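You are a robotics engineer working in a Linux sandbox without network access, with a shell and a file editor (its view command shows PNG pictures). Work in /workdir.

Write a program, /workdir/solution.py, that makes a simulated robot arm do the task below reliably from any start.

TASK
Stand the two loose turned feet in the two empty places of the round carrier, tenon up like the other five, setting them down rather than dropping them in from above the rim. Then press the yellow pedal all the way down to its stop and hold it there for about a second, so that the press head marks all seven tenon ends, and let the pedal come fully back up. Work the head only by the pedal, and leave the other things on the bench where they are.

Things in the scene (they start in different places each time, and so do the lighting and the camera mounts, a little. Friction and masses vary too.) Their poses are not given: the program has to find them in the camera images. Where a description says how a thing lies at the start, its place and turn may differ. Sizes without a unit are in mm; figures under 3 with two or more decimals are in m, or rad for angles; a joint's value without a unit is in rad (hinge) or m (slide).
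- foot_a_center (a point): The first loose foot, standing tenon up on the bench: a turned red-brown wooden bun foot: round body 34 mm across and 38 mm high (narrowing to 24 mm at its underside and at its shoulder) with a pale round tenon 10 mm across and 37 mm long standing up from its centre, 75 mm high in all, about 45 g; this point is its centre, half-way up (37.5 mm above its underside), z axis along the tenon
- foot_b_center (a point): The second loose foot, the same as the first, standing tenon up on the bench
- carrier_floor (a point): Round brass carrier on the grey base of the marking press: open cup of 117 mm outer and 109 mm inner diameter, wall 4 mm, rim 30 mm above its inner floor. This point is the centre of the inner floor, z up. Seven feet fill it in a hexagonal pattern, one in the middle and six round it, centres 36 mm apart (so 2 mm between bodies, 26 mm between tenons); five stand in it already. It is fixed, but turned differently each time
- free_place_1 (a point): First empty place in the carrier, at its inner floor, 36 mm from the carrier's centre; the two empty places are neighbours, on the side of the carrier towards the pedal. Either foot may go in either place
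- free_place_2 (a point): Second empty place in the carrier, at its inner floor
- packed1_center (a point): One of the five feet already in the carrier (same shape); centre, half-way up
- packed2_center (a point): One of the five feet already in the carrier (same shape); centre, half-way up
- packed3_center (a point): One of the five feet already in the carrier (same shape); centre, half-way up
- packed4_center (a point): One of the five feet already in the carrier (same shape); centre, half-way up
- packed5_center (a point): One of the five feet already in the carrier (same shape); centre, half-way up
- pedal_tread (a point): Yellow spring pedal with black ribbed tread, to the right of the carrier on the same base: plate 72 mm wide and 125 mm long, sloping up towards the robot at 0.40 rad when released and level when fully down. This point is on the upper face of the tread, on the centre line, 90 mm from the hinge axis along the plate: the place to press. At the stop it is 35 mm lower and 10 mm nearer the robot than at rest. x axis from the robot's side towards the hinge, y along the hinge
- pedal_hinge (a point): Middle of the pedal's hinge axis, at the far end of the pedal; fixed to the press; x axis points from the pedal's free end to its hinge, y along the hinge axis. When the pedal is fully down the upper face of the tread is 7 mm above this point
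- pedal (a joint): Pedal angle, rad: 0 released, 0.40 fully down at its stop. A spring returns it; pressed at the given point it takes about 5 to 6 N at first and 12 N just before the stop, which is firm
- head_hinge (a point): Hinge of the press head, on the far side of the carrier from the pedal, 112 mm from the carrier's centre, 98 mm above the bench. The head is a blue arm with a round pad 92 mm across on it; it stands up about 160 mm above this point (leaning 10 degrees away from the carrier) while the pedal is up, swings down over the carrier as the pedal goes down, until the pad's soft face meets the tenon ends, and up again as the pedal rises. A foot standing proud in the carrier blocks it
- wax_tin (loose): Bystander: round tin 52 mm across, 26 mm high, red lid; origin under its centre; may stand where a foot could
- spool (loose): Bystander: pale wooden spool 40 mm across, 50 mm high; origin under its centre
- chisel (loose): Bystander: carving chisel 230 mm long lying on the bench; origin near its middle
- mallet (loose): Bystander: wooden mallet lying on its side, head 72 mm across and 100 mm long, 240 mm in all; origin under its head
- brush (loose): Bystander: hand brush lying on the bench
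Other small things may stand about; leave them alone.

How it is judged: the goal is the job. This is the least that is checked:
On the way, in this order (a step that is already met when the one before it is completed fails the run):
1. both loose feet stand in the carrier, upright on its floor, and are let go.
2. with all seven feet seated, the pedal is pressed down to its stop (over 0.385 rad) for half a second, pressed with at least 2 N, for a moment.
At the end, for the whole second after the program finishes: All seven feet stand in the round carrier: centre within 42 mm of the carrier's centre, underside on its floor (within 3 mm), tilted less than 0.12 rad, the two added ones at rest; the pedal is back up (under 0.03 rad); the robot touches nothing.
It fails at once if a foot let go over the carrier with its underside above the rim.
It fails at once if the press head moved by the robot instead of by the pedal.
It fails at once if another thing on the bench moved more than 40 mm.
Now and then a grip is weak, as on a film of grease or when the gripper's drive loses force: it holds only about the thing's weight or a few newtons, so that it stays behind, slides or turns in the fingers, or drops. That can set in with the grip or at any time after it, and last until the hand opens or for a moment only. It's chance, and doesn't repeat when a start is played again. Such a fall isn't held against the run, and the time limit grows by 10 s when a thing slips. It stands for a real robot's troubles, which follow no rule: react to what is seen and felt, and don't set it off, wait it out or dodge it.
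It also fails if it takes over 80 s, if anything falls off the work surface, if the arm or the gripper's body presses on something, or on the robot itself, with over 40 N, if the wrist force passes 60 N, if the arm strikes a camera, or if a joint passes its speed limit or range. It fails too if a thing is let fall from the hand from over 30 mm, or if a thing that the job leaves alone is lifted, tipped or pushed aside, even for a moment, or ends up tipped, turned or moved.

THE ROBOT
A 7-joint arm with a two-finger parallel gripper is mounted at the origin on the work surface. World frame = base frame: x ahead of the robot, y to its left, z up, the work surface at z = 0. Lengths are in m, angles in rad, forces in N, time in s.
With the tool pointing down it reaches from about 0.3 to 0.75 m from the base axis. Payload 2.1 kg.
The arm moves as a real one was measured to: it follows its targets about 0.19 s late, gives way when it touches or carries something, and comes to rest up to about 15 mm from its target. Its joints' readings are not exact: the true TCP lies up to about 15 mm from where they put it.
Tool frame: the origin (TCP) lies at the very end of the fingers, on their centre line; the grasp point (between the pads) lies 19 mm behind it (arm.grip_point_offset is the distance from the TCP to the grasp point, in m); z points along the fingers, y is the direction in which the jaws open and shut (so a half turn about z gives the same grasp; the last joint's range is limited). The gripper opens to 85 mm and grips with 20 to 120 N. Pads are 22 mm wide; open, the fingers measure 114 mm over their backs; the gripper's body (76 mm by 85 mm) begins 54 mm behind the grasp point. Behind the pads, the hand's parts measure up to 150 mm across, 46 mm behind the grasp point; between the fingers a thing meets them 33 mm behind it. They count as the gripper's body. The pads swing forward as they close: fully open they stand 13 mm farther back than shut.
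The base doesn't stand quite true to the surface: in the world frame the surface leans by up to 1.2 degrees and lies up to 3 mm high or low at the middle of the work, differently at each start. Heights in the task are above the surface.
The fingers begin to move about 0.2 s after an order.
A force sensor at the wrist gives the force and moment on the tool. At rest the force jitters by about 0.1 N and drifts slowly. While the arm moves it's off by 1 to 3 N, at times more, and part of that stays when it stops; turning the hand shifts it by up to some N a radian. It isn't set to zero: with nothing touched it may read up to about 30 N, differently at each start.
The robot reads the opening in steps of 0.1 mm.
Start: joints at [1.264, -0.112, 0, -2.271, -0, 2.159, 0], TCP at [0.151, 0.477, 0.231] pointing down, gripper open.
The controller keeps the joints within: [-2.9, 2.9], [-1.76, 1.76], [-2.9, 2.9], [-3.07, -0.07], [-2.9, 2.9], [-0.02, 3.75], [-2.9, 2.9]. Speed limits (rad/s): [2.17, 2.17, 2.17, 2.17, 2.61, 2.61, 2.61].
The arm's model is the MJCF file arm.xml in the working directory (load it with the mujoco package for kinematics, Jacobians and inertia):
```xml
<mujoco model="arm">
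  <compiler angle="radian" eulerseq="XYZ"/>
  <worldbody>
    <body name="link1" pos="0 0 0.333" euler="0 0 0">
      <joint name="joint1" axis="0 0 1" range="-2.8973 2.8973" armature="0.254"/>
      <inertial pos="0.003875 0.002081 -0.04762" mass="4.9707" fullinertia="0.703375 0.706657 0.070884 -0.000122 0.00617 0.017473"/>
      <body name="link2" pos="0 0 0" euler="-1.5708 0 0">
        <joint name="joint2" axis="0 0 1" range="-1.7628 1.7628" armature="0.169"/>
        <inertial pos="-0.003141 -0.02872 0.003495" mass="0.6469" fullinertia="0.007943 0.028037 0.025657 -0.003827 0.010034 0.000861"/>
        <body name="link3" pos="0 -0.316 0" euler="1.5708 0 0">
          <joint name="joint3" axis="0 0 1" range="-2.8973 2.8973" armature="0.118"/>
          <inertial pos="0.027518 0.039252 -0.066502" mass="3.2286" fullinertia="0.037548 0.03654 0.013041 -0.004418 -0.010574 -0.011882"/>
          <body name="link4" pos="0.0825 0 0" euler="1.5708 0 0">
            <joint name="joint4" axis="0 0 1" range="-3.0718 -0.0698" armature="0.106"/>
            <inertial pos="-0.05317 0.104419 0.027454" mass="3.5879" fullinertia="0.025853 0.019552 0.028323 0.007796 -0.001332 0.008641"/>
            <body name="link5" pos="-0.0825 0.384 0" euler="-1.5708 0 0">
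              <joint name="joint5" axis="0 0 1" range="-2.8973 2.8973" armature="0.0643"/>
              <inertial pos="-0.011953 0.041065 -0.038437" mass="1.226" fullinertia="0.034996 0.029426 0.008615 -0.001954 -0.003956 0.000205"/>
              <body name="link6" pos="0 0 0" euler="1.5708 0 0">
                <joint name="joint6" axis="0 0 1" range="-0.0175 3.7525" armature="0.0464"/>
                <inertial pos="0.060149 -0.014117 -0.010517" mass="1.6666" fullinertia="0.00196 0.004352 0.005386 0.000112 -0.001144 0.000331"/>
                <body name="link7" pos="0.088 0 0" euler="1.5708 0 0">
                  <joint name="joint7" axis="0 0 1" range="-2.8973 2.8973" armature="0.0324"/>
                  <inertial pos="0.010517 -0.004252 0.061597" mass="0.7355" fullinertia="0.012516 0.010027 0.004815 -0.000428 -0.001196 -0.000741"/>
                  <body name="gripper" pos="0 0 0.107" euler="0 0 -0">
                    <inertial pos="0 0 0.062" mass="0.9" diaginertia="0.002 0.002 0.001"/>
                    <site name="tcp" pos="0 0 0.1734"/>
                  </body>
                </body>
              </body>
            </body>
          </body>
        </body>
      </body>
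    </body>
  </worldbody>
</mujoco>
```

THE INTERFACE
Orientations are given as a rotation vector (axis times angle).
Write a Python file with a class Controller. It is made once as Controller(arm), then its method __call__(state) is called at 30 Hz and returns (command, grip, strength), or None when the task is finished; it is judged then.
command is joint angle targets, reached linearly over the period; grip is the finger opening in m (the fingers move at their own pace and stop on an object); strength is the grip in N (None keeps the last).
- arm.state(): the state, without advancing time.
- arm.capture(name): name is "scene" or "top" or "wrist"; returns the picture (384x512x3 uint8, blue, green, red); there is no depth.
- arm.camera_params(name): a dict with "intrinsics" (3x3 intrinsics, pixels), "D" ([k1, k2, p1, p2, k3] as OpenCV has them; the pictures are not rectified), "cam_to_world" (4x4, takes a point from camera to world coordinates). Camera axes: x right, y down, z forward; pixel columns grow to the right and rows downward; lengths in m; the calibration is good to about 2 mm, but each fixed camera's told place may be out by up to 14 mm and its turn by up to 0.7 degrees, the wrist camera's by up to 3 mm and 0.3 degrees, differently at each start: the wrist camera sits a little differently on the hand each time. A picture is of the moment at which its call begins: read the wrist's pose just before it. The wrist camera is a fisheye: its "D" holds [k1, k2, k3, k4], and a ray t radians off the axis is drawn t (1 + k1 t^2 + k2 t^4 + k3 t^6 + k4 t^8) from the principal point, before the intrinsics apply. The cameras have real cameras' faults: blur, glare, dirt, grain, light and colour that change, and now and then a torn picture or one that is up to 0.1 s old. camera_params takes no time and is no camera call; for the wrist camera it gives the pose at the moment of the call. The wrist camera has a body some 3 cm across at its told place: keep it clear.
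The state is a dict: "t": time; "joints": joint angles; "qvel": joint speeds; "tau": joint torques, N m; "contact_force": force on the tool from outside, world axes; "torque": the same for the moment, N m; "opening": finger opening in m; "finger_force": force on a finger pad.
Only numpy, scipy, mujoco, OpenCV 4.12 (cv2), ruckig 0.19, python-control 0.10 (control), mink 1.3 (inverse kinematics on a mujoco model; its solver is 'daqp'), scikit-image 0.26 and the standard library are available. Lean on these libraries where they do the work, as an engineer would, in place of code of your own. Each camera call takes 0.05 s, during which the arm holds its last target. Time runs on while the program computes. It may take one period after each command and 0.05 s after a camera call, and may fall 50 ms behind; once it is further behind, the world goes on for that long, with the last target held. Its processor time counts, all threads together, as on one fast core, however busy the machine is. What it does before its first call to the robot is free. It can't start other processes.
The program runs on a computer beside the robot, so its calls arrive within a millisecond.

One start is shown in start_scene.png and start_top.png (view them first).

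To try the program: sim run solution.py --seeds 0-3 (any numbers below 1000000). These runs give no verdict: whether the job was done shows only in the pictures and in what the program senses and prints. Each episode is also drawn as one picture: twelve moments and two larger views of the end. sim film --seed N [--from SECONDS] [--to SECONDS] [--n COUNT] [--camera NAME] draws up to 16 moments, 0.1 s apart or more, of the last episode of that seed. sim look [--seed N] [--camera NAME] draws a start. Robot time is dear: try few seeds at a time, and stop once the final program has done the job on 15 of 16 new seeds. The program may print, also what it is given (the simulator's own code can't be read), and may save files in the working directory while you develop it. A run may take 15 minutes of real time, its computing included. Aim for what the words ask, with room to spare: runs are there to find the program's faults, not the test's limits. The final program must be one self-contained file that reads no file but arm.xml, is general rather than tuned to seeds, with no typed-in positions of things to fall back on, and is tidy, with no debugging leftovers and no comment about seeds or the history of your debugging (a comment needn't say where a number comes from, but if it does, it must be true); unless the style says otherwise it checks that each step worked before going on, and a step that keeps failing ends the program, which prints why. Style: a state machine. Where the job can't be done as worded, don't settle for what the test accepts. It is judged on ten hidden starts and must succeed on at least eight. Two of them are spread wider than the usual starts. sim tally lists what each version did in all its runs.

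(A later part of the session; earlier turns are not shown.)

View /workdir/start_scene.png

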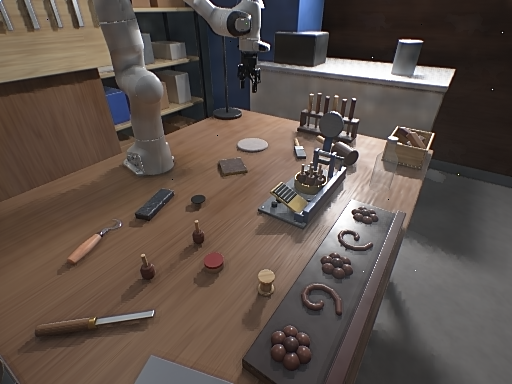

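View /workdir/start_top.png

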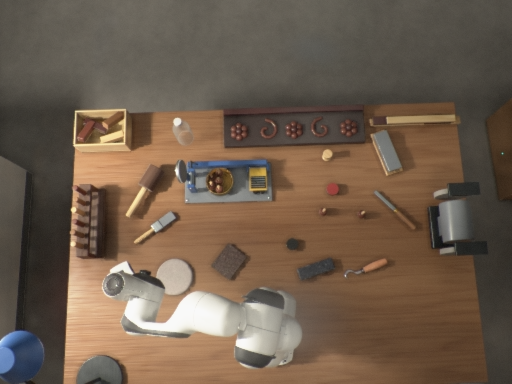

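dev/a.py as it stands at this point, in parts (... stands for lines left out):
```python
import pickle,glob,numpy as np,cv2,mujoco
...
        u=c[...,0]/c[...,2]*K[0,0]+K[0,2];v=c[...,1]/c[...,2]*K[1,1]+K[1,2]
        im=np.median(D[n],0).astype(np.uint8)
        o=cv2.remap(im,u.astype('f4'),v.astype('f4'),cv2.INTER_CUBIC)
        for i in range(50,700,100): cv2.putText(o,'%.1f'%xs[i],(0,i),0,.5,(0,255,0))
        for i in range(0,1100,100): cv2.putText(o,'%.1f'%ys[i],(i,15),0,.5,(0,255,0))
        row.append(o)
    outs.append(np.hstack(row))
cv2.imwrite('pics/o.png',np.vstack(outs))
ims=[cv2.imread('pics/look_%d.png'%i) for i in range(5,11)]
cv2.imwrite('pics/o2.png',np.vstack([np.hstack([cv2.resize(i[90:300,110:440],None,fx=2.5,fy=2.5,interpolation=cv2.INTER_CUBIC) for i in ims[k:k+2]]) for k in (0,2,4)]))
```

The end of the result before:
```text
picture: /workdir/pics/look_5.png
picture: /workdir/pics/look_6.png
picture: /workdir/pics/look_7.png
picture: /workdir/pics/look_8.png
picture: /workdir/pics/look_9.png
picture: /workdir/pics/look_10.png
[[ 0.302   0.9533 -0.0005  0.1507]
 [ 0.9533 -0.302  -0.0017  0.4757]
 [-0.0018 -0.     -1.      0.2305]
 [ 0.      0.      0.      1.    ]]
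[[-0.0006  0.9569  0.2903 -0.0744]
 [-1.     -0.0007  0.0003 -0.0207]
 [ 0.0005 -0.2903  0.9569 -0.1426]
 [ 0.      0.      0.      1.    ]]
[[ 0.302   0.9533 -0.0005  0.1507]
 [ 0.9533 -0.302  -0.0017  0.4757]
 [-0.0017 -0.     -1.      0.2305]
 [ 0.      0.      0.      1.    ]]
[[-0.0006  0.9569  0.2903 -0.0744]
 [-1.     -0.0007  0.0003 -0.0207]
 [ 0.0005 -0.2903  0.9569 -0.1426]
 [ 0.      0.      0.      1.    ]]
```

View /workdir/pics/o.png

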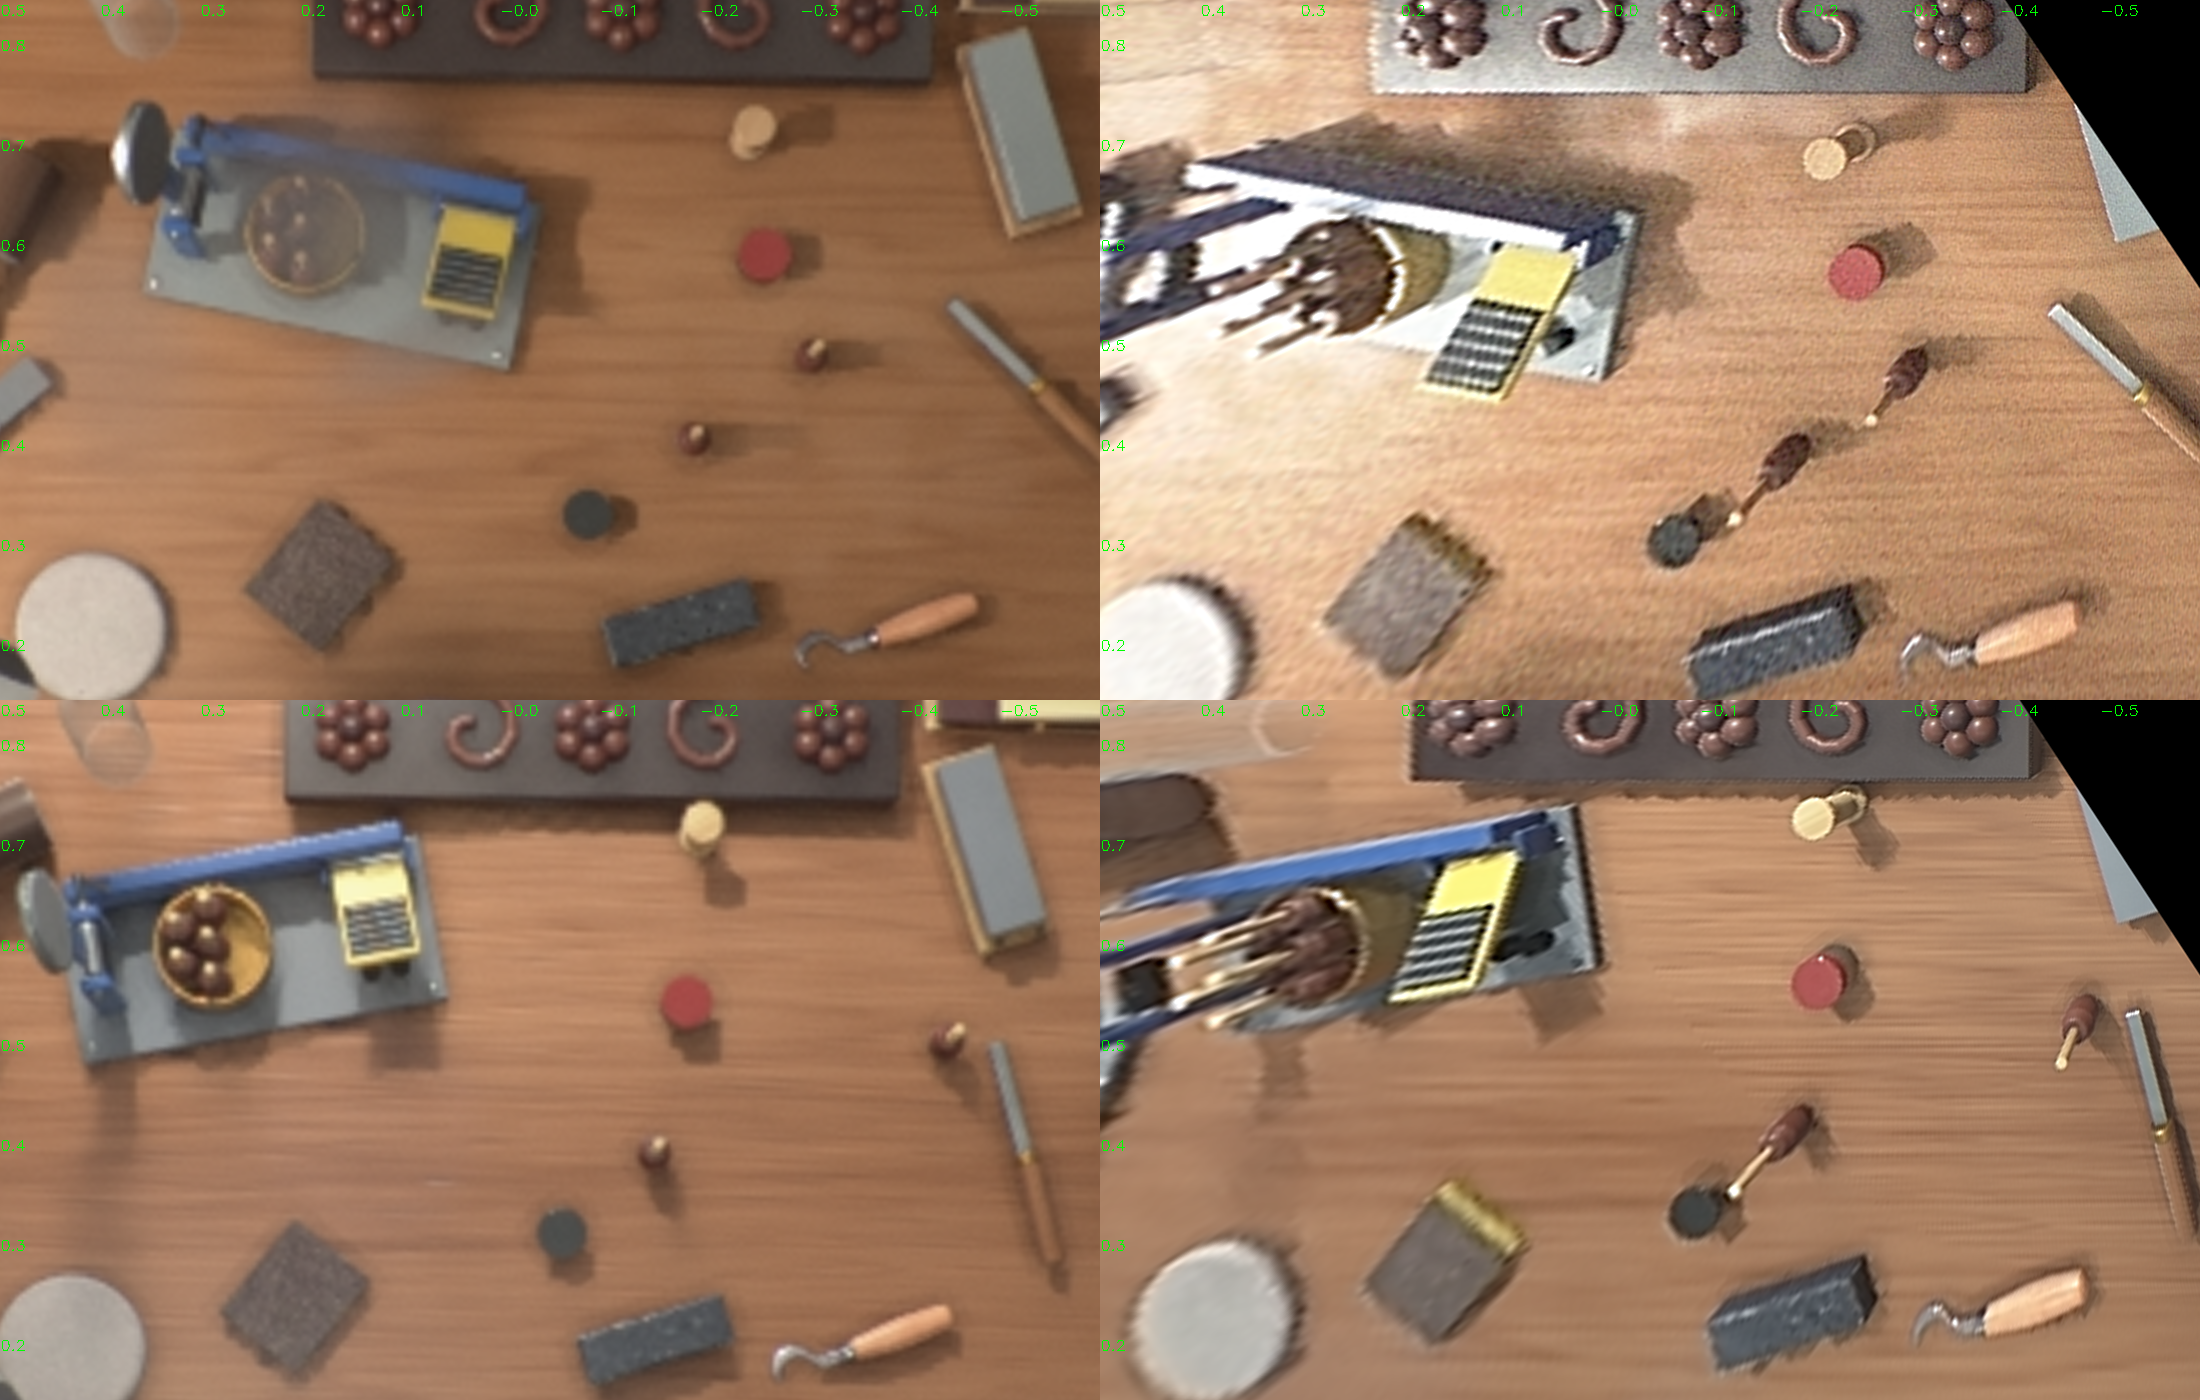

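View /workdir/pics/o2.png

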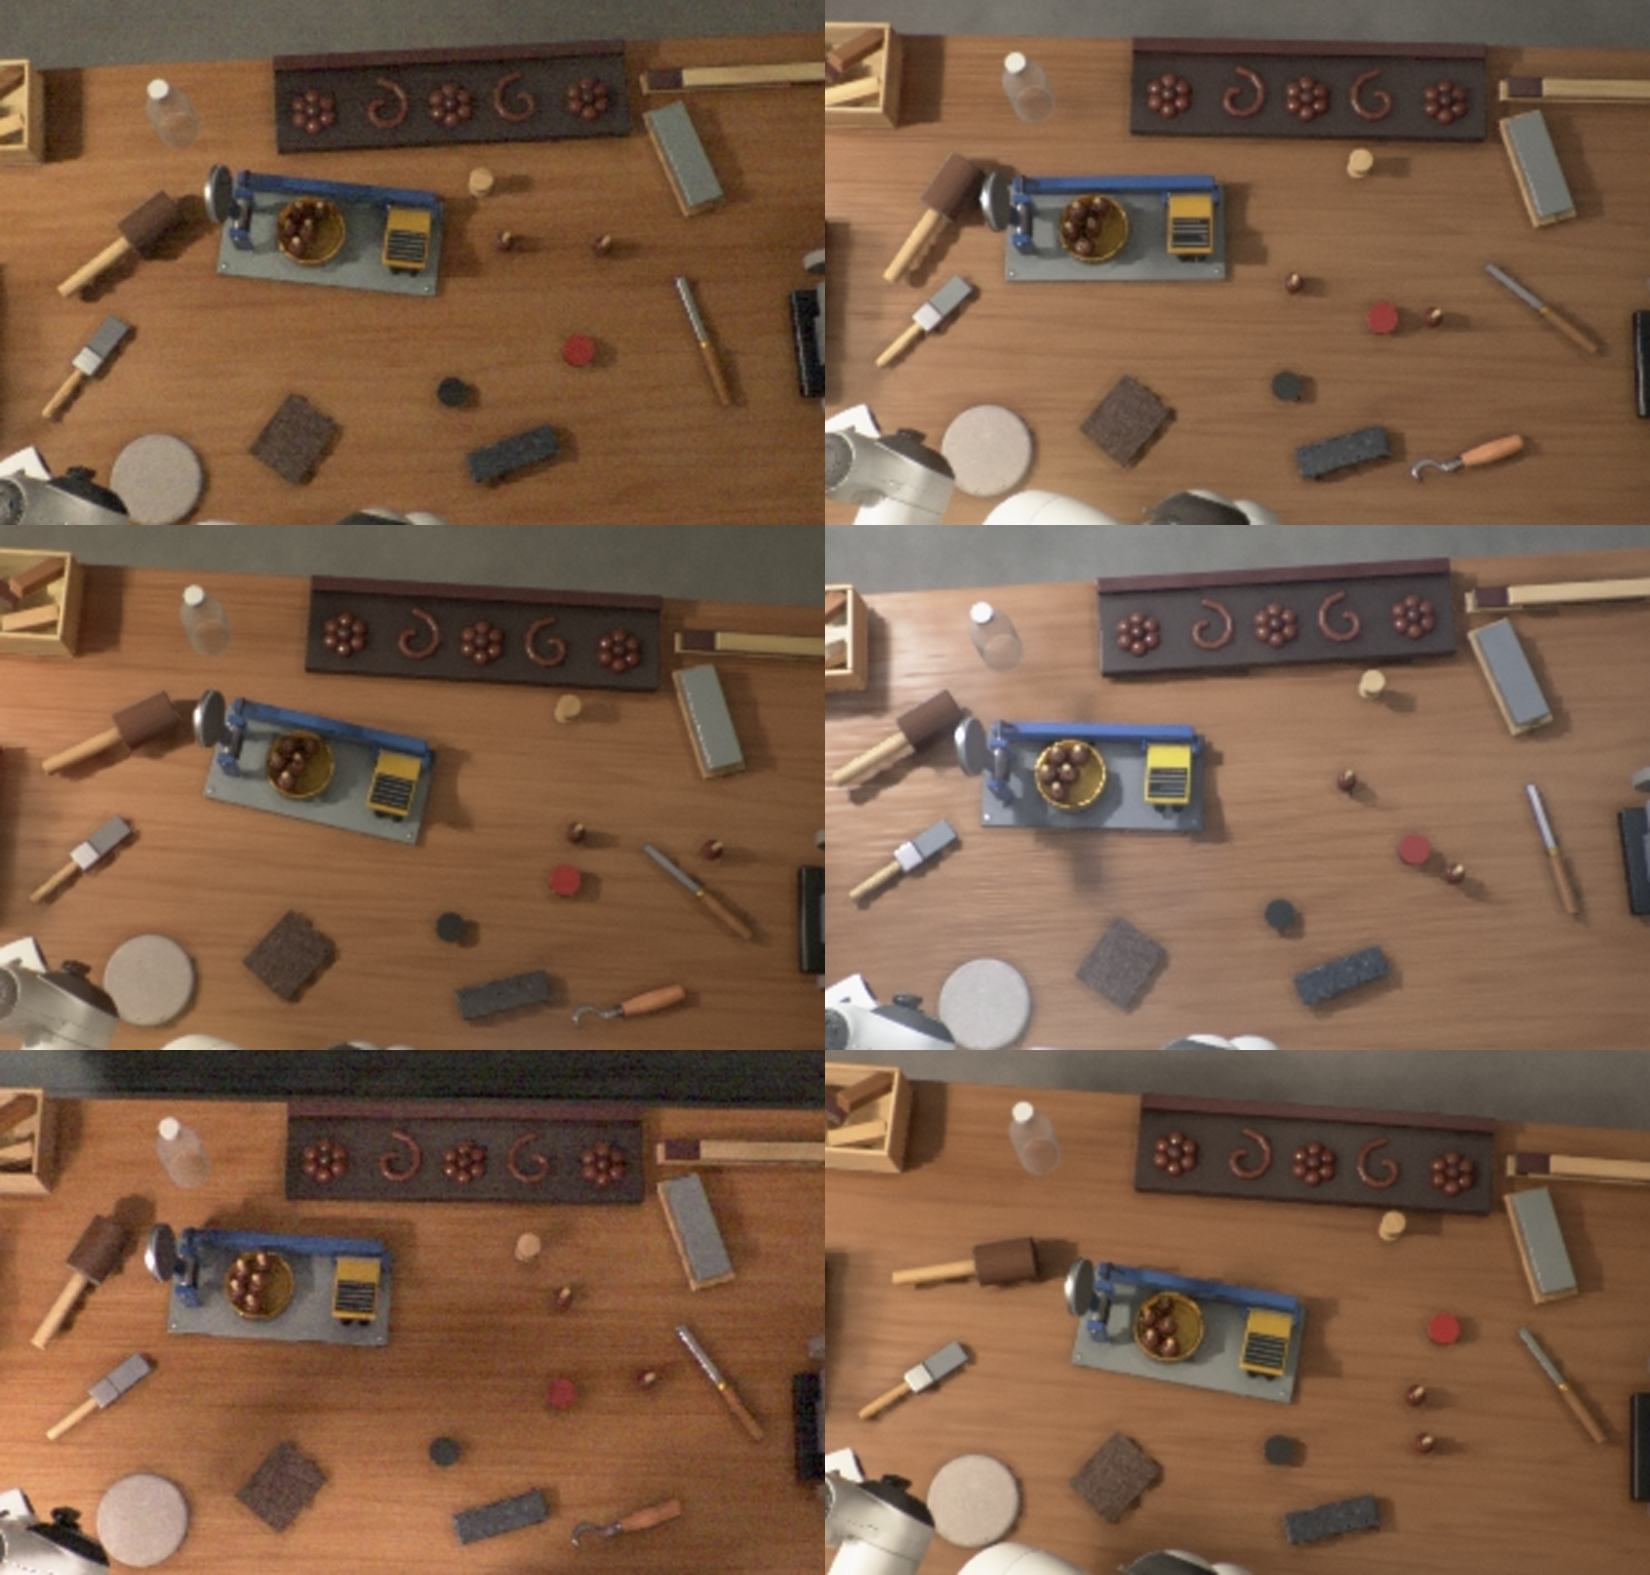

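```bash
cd /workdir; cat > dev/probe1.py <<'E'
import numpy as np, pickle, cv2, time, mujoco
from scipy.spatial.transform import Rotation as Rot
def down(yaw):
    c,s=np.cos(yaw),np.sin(yaw); return np.array([[c,s,0],[s,-c,0],[0,0,-1.]])
class Controller:
    def __init__(s, arm):
        s.arm=arm; s.m=mujoco.MjModel.from_xml_path('arm.xml'); s.d=mujoco.MjData(s.m)
        s.g=s.run(); s.log=[]; s.pics=[]; s.grip=0.085; s.bias=np.zeros(7)
    def fk(s,q):
        s.d.qpos[:]=q; mujoco.mj_kinematics(s.m,s.d); mujoco.mj_comPos(s.m,s.d)
        return s.d.site_xpos[0].copy(), s.d.site_xmat[0].reshape(3,3).copy()
    def ik(s,p,R,q):
        q=q.copy();J=np.zeros((7,7));J[6,2]=1
        for i in range(10):
            a,b=s.fk(q); mujoco.mj_jacSite(s.m,s.d,J[:3],J[3:6],0)
            e=np.r_[p-a,Rot.from_matrix(R@b.T).as_rotvec(),-q[2]]
            q+=np.linalg.solve(J.T@J+1e-5*np.eye(7),J.T@e)
        return q
    def move(s,p,yaw,T):
        p0,y0=s.p,s.yaw;p=np.array(p,float);n=int(T*30)
        for i in range(1,n+1):
            u=i/n;u=u**3*(10-15*u+6*u*u)
            s.p=p0+(p-p0)*u;s.yaw=y0+(yaw-y0)*u;s.q=s.ik(s.p,down(s.yaw),s.q);yield
    def wait(s,T,ki=0):
        for i in range(int(T*30)):
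            s.bias+=ki/30*(s.q-s.st['joints']);yield
    def snap(s,tag):
        for i in range(2):
            st=s.arm.state();s.pics.append((tag,st,s.arm.camera_params('wrist'),s.arm.capture('wrist')))
        print(tag,st['t'],(s.fk(st['joints'])[0]-s.p).round(4),st['contact_force'].round(1))
    def run(s):
        s.q=s.st['joints'].copy();s.p,R=s.fk(s.q);s.yaw=np.arctan2(R[1,0],R[0,0])
        first=s.st['contact_force'][1]>0
        c,ped,ft=([.595,.20],[.565,.035],[.405,-.18]) if first else ([.595,.285],[.62,.12],[.39,-.14])
        yield from s.move([.3,.35,.3],.7,1.3)
        yield from s.move([c[0],c[1]-.05,.26],0,1.8);yield from s.wait(1);s.snap('c_hi');s.grip=.03
        yield from s.wait(1.5,2);s.snap('c_hi2')
        yield from s.move([c[0],c[1]-.03,.18],0,1);yield from s.wait(1);s.snap('c_mid')
        yield from s.move([c[0],c[1]-.03,.125],0,1);yield from s.wait(1);s.snap('c_lo')
        yield from s.wait(1.5,2);s.snap('c_lo2')
        for k in range(3):
            yield from s.move(s.p+[.002,0,0],0,.2);yield from s.wait(.6)
        yield from s.move([c[0],c[1]-.03,.15],-1.2,1.5);yield from s.wait(1);s.snap('c_rot')
        s.grip=0
        yield from s.move([ped[0],ped[1],.15],0,1.5);yield from s.wait(1);s.snap('ped')
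        s.grip=.085
        yield from s.move([.47,-.25,.26],0,2);yield from s.wait(1);s.snap('survey')
        s.grip=.04
        yield from s.move([ft[0],ft[1],.14],0,1.5);yield from s.wait(1);s.snap('f_mid')
        yield from s.move([ft[0],ft[1],.10],0,1);yield from s.wait(1.5,2);s.snap('f_lo')
        pickle.dump((s.log,s.pics),open('data/p1_%d.pk'%(0 if first else 1),'wb'))
    def __call__(s, st):
        s.st=st
        try: next(s.g)
        except StopIteration: return None
        s.log.append((st,s.q.copy(),s.q+s.bias))
        return s.q+s.bias,s.grip,40
E
sim run dev/probe1.py --seeds 0-1
cat > dev/b.py <<'E'
import pickle,numpy as np,cv2
for k in (0,1):
    log,pics=pickle.load(open(f'data/p1_{k}.pk','rb'))
    ims=[]
    for t,st,p,im in pics[::2]:
        if t in('c_lo',):continue
        im=im.copy();cv2.putText(im,t,(5,15),0,.5,(0,255,0));ims.append(im)
    cv2.imwrite(f'pics/w{k}.png',np.vstack([np.hstack(ims[i:i+3]) for i in (0,3,6)]))
E
python dev/b.py; python -c "import matplotlib"
```

View /workdir/pics/w0.png

View /workdir/pics/w1.png

```text
seed 0: ran (28.8 s)
  peaks (forces smoothed over 0.04 s; joint_speed as a share of its limit): {'wrist_N': 1.35, 'joint_speed': 0.66}
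  printed:
    c_hi 4.15 [-0.001  -0.0021 -0.0043] [ 10.2  15.6 -29. ]
    c_hi2 5.75 [ 0.0003  0.0001 -0.0001] [ 10.7  15.  -29.2]
    c_mid 7.85 [ 0.0003 -0.0019 -0.0001] [ 10.7  15.3 -29.1]
    c_lo 9.95 [ 0.0005 -0.0016  0.0006] [ 10.6  15.  -28.8]
    c_lo2 11.55 [-0.0003  0.0001  0.0003] [ 10.8  15.5 -29.2]
    c_rot 16.55 [ 0.0036  0.001  -0.002 ] [  9.6  13.2 -29.1]
    ped 19.15 [-0.0015  0.0011 -0.0005] [ 11.1  15.1 -29. ]
    survey 22.25 [ 0.0001  0.0027 -0.004 ] [ 10.7  15.5 -29. ]
    f_mid 24.85 [-0.0035 -0.0003 -0.0018] [ 10.9  15.2 -29.1]
    f_lo 27.45 [ 0.0013  0.0001 -0.0006] [ 10.8  15.3 -28.8]
seed 1: ran (28.8 s)
  peaks (forces smoothed over 0.04 s; joint_speed as a share of its limit): {'wrist_N': 1.33, 'joint_speed': 0.66}
  printed:
    c_hi 4.15 [-0.0011 -0.0023 -0.004 ] [  0.8 -16.   -7.6]
    c_hi2 5.75 [ 0.0003  0.0001 -0.0001] [  0.7 -16.   -7.3]
    c_mid 7.85 [ 0.0003 -0.0018 -0.0003] [  0.8 -16.2  -7.1]
    c_lo 9.95 [ 0.0005 -0.0014  0.0005] [  0.6 -16.3  -7.3]
    c_lo2 11.55 [-0.0004 -0.      0.0003] [  1.1 -16.3  -7.3]
    c_rot 16.55 [ 0.0035  0.0013 -0.002 ] [ -0.4 -14.3  -7.7]
    ped 19.15 [ 0.0016  0.0007 -0.0008] [  0.8 -16.5  -7.6]
    survey 22.25 [ 0.0001  0.0017 -0.0054] [  0.8 -15.9  -7.4]
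    f_mid 24.85 [-0.0043  0.0004 -0.0025] [  1.1 -16.4  -7.4]
    f_lo 27.45 [ 0.0015  0.0007 -0.0006] [  0.8 -16.1  -7.9]
seed 0 drawn, picture: /workdir/pics/film_4_0.png
seed 1 drawn, picture: /workdir/pics/film_4_1.png
2 run
```

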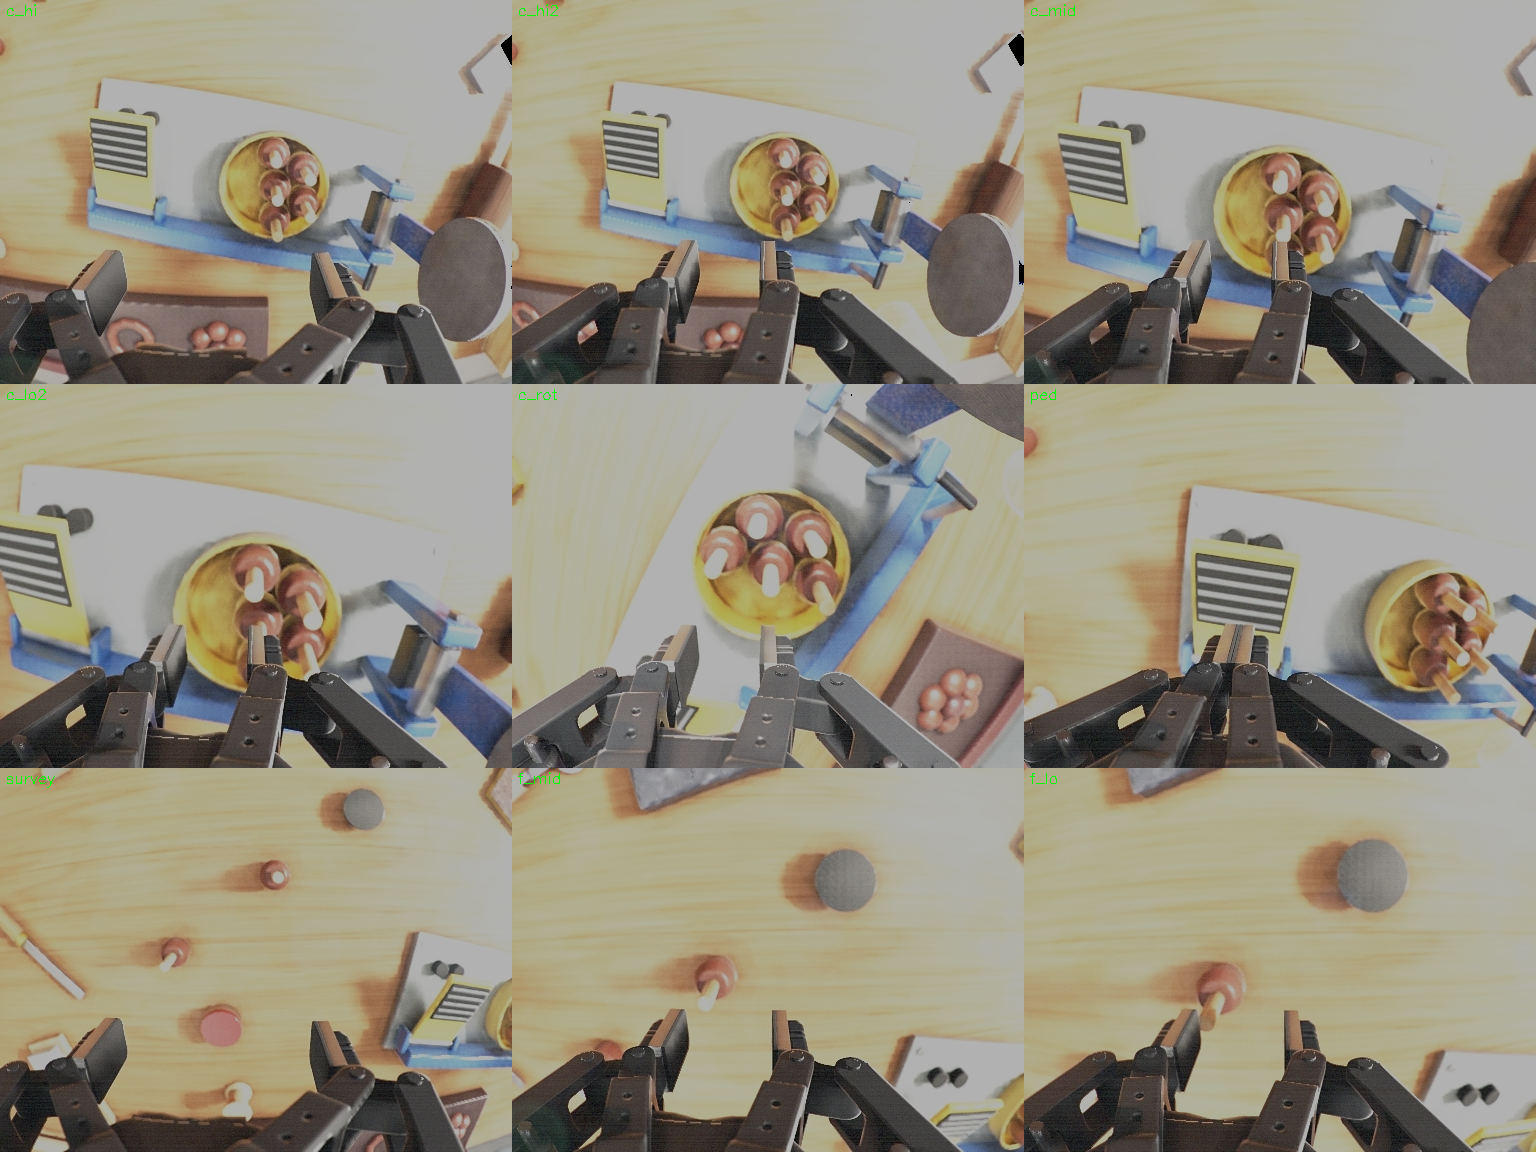

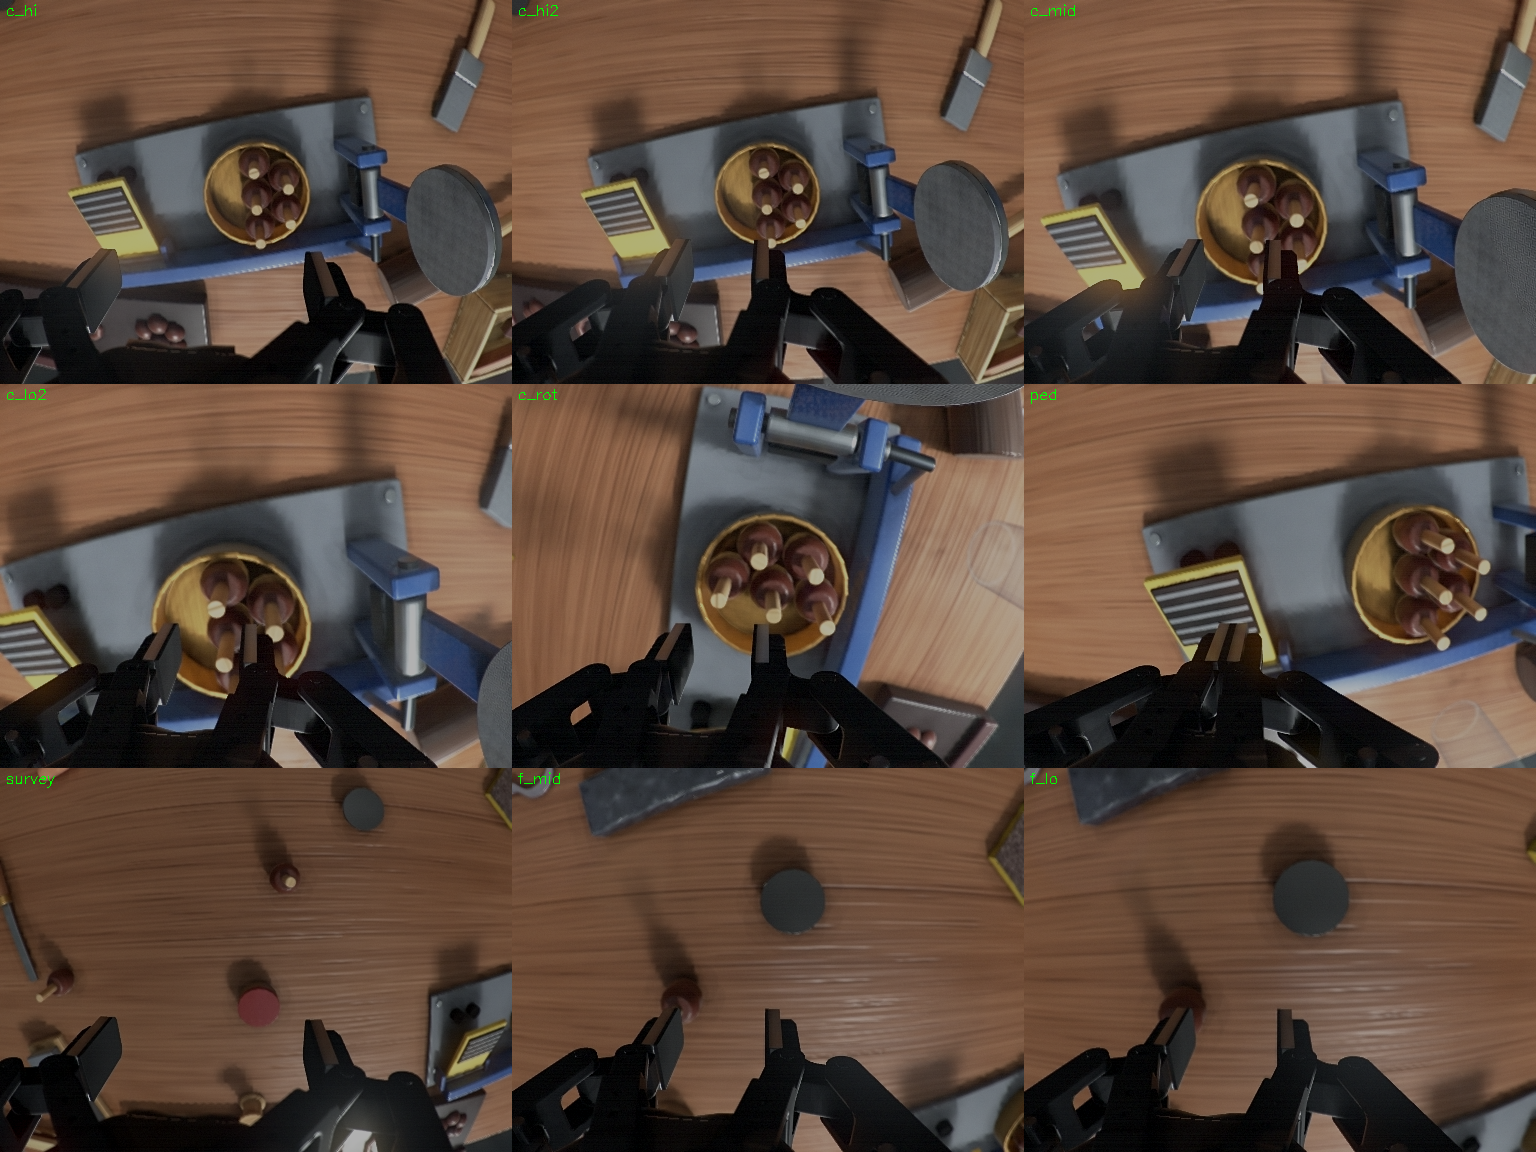

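```bash
cd /workdir; cat > dev/c.py <<'E'
import pickle,numpy as np,cv2,mujoco
import matplotlib;matplotlib.use('Agg');import matplotlib.pyplot as P
m=mujoco.MjModel.from_xml_path('arm.xml');d=mujoco.MjData(m)
def fk(q):
    d.qpos[:]=q;mujoco.mj_kinematics(m,d);return d.site_xpos[0].copy()
log,pics=pickle.load(open('data/p1_0.pk','rb'))
t=np.array([l[0]['t'] for l in log]);q=np.array([l[0]['joints'] for l in log]);c=np.array([l[2] for l in log]);g=np.array([l[1] for l in log])
f,a=P.subplots(5,1,figsize=(18,16))
cd=np.stack([np.interp(t-.19,t,c[:,i]) for i in range(7)],1)
a[0].plot(t,(q-cd)*1e3);a[0].legend(range(1,8));a[0].set_ylim(-25,25)
p=np.array([fk(x) for x in q]);pc=np.array([fk(x) for x in cd])
a[1].plot(t,(p-pc)*1e3);a[1].set_ylim(-12,12)
F=np.array([l[0]['contact_force'] for l in log]);a[2].plot(t,F-F[0])
k=(t>9)&(t<14.2);a[3].plot(t[k],(p[k]-p[k][30])*1e3);a[3].plot(t[k],(np.array([fk(x) for x in c])[k]-p[k][30])*1e3,'--')
a[4].plot(t,[l[0]['opening'] for l in log])
for x in a:x.grid()
P.tight_layout();P.savefig('pics/plot.png',dpi=90)
ims=[]
for k in (0,1):
    log,pics=pickle.load(open(f'data/p1_{k}.pk','rb'))
    D={p[0]:p[3] for p in pics}
    ims.append(np.hstack([cv2.resize(D[n][y:y+170,x:x+170],None,fx=4,fy=4,interpolation=cv2.INTER_CUBIC) for n,x,y in(('c_rot',175,100),('ped',330,130),('f_lo',130,170))]))
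cv2.imwrite('pics/o.png',np.vstack(ims))
E
python dev/c.py
```

View /workdir/pics/plot.png

View /workdir/pics/o.png

View /workdir/pics/film_4_1.png

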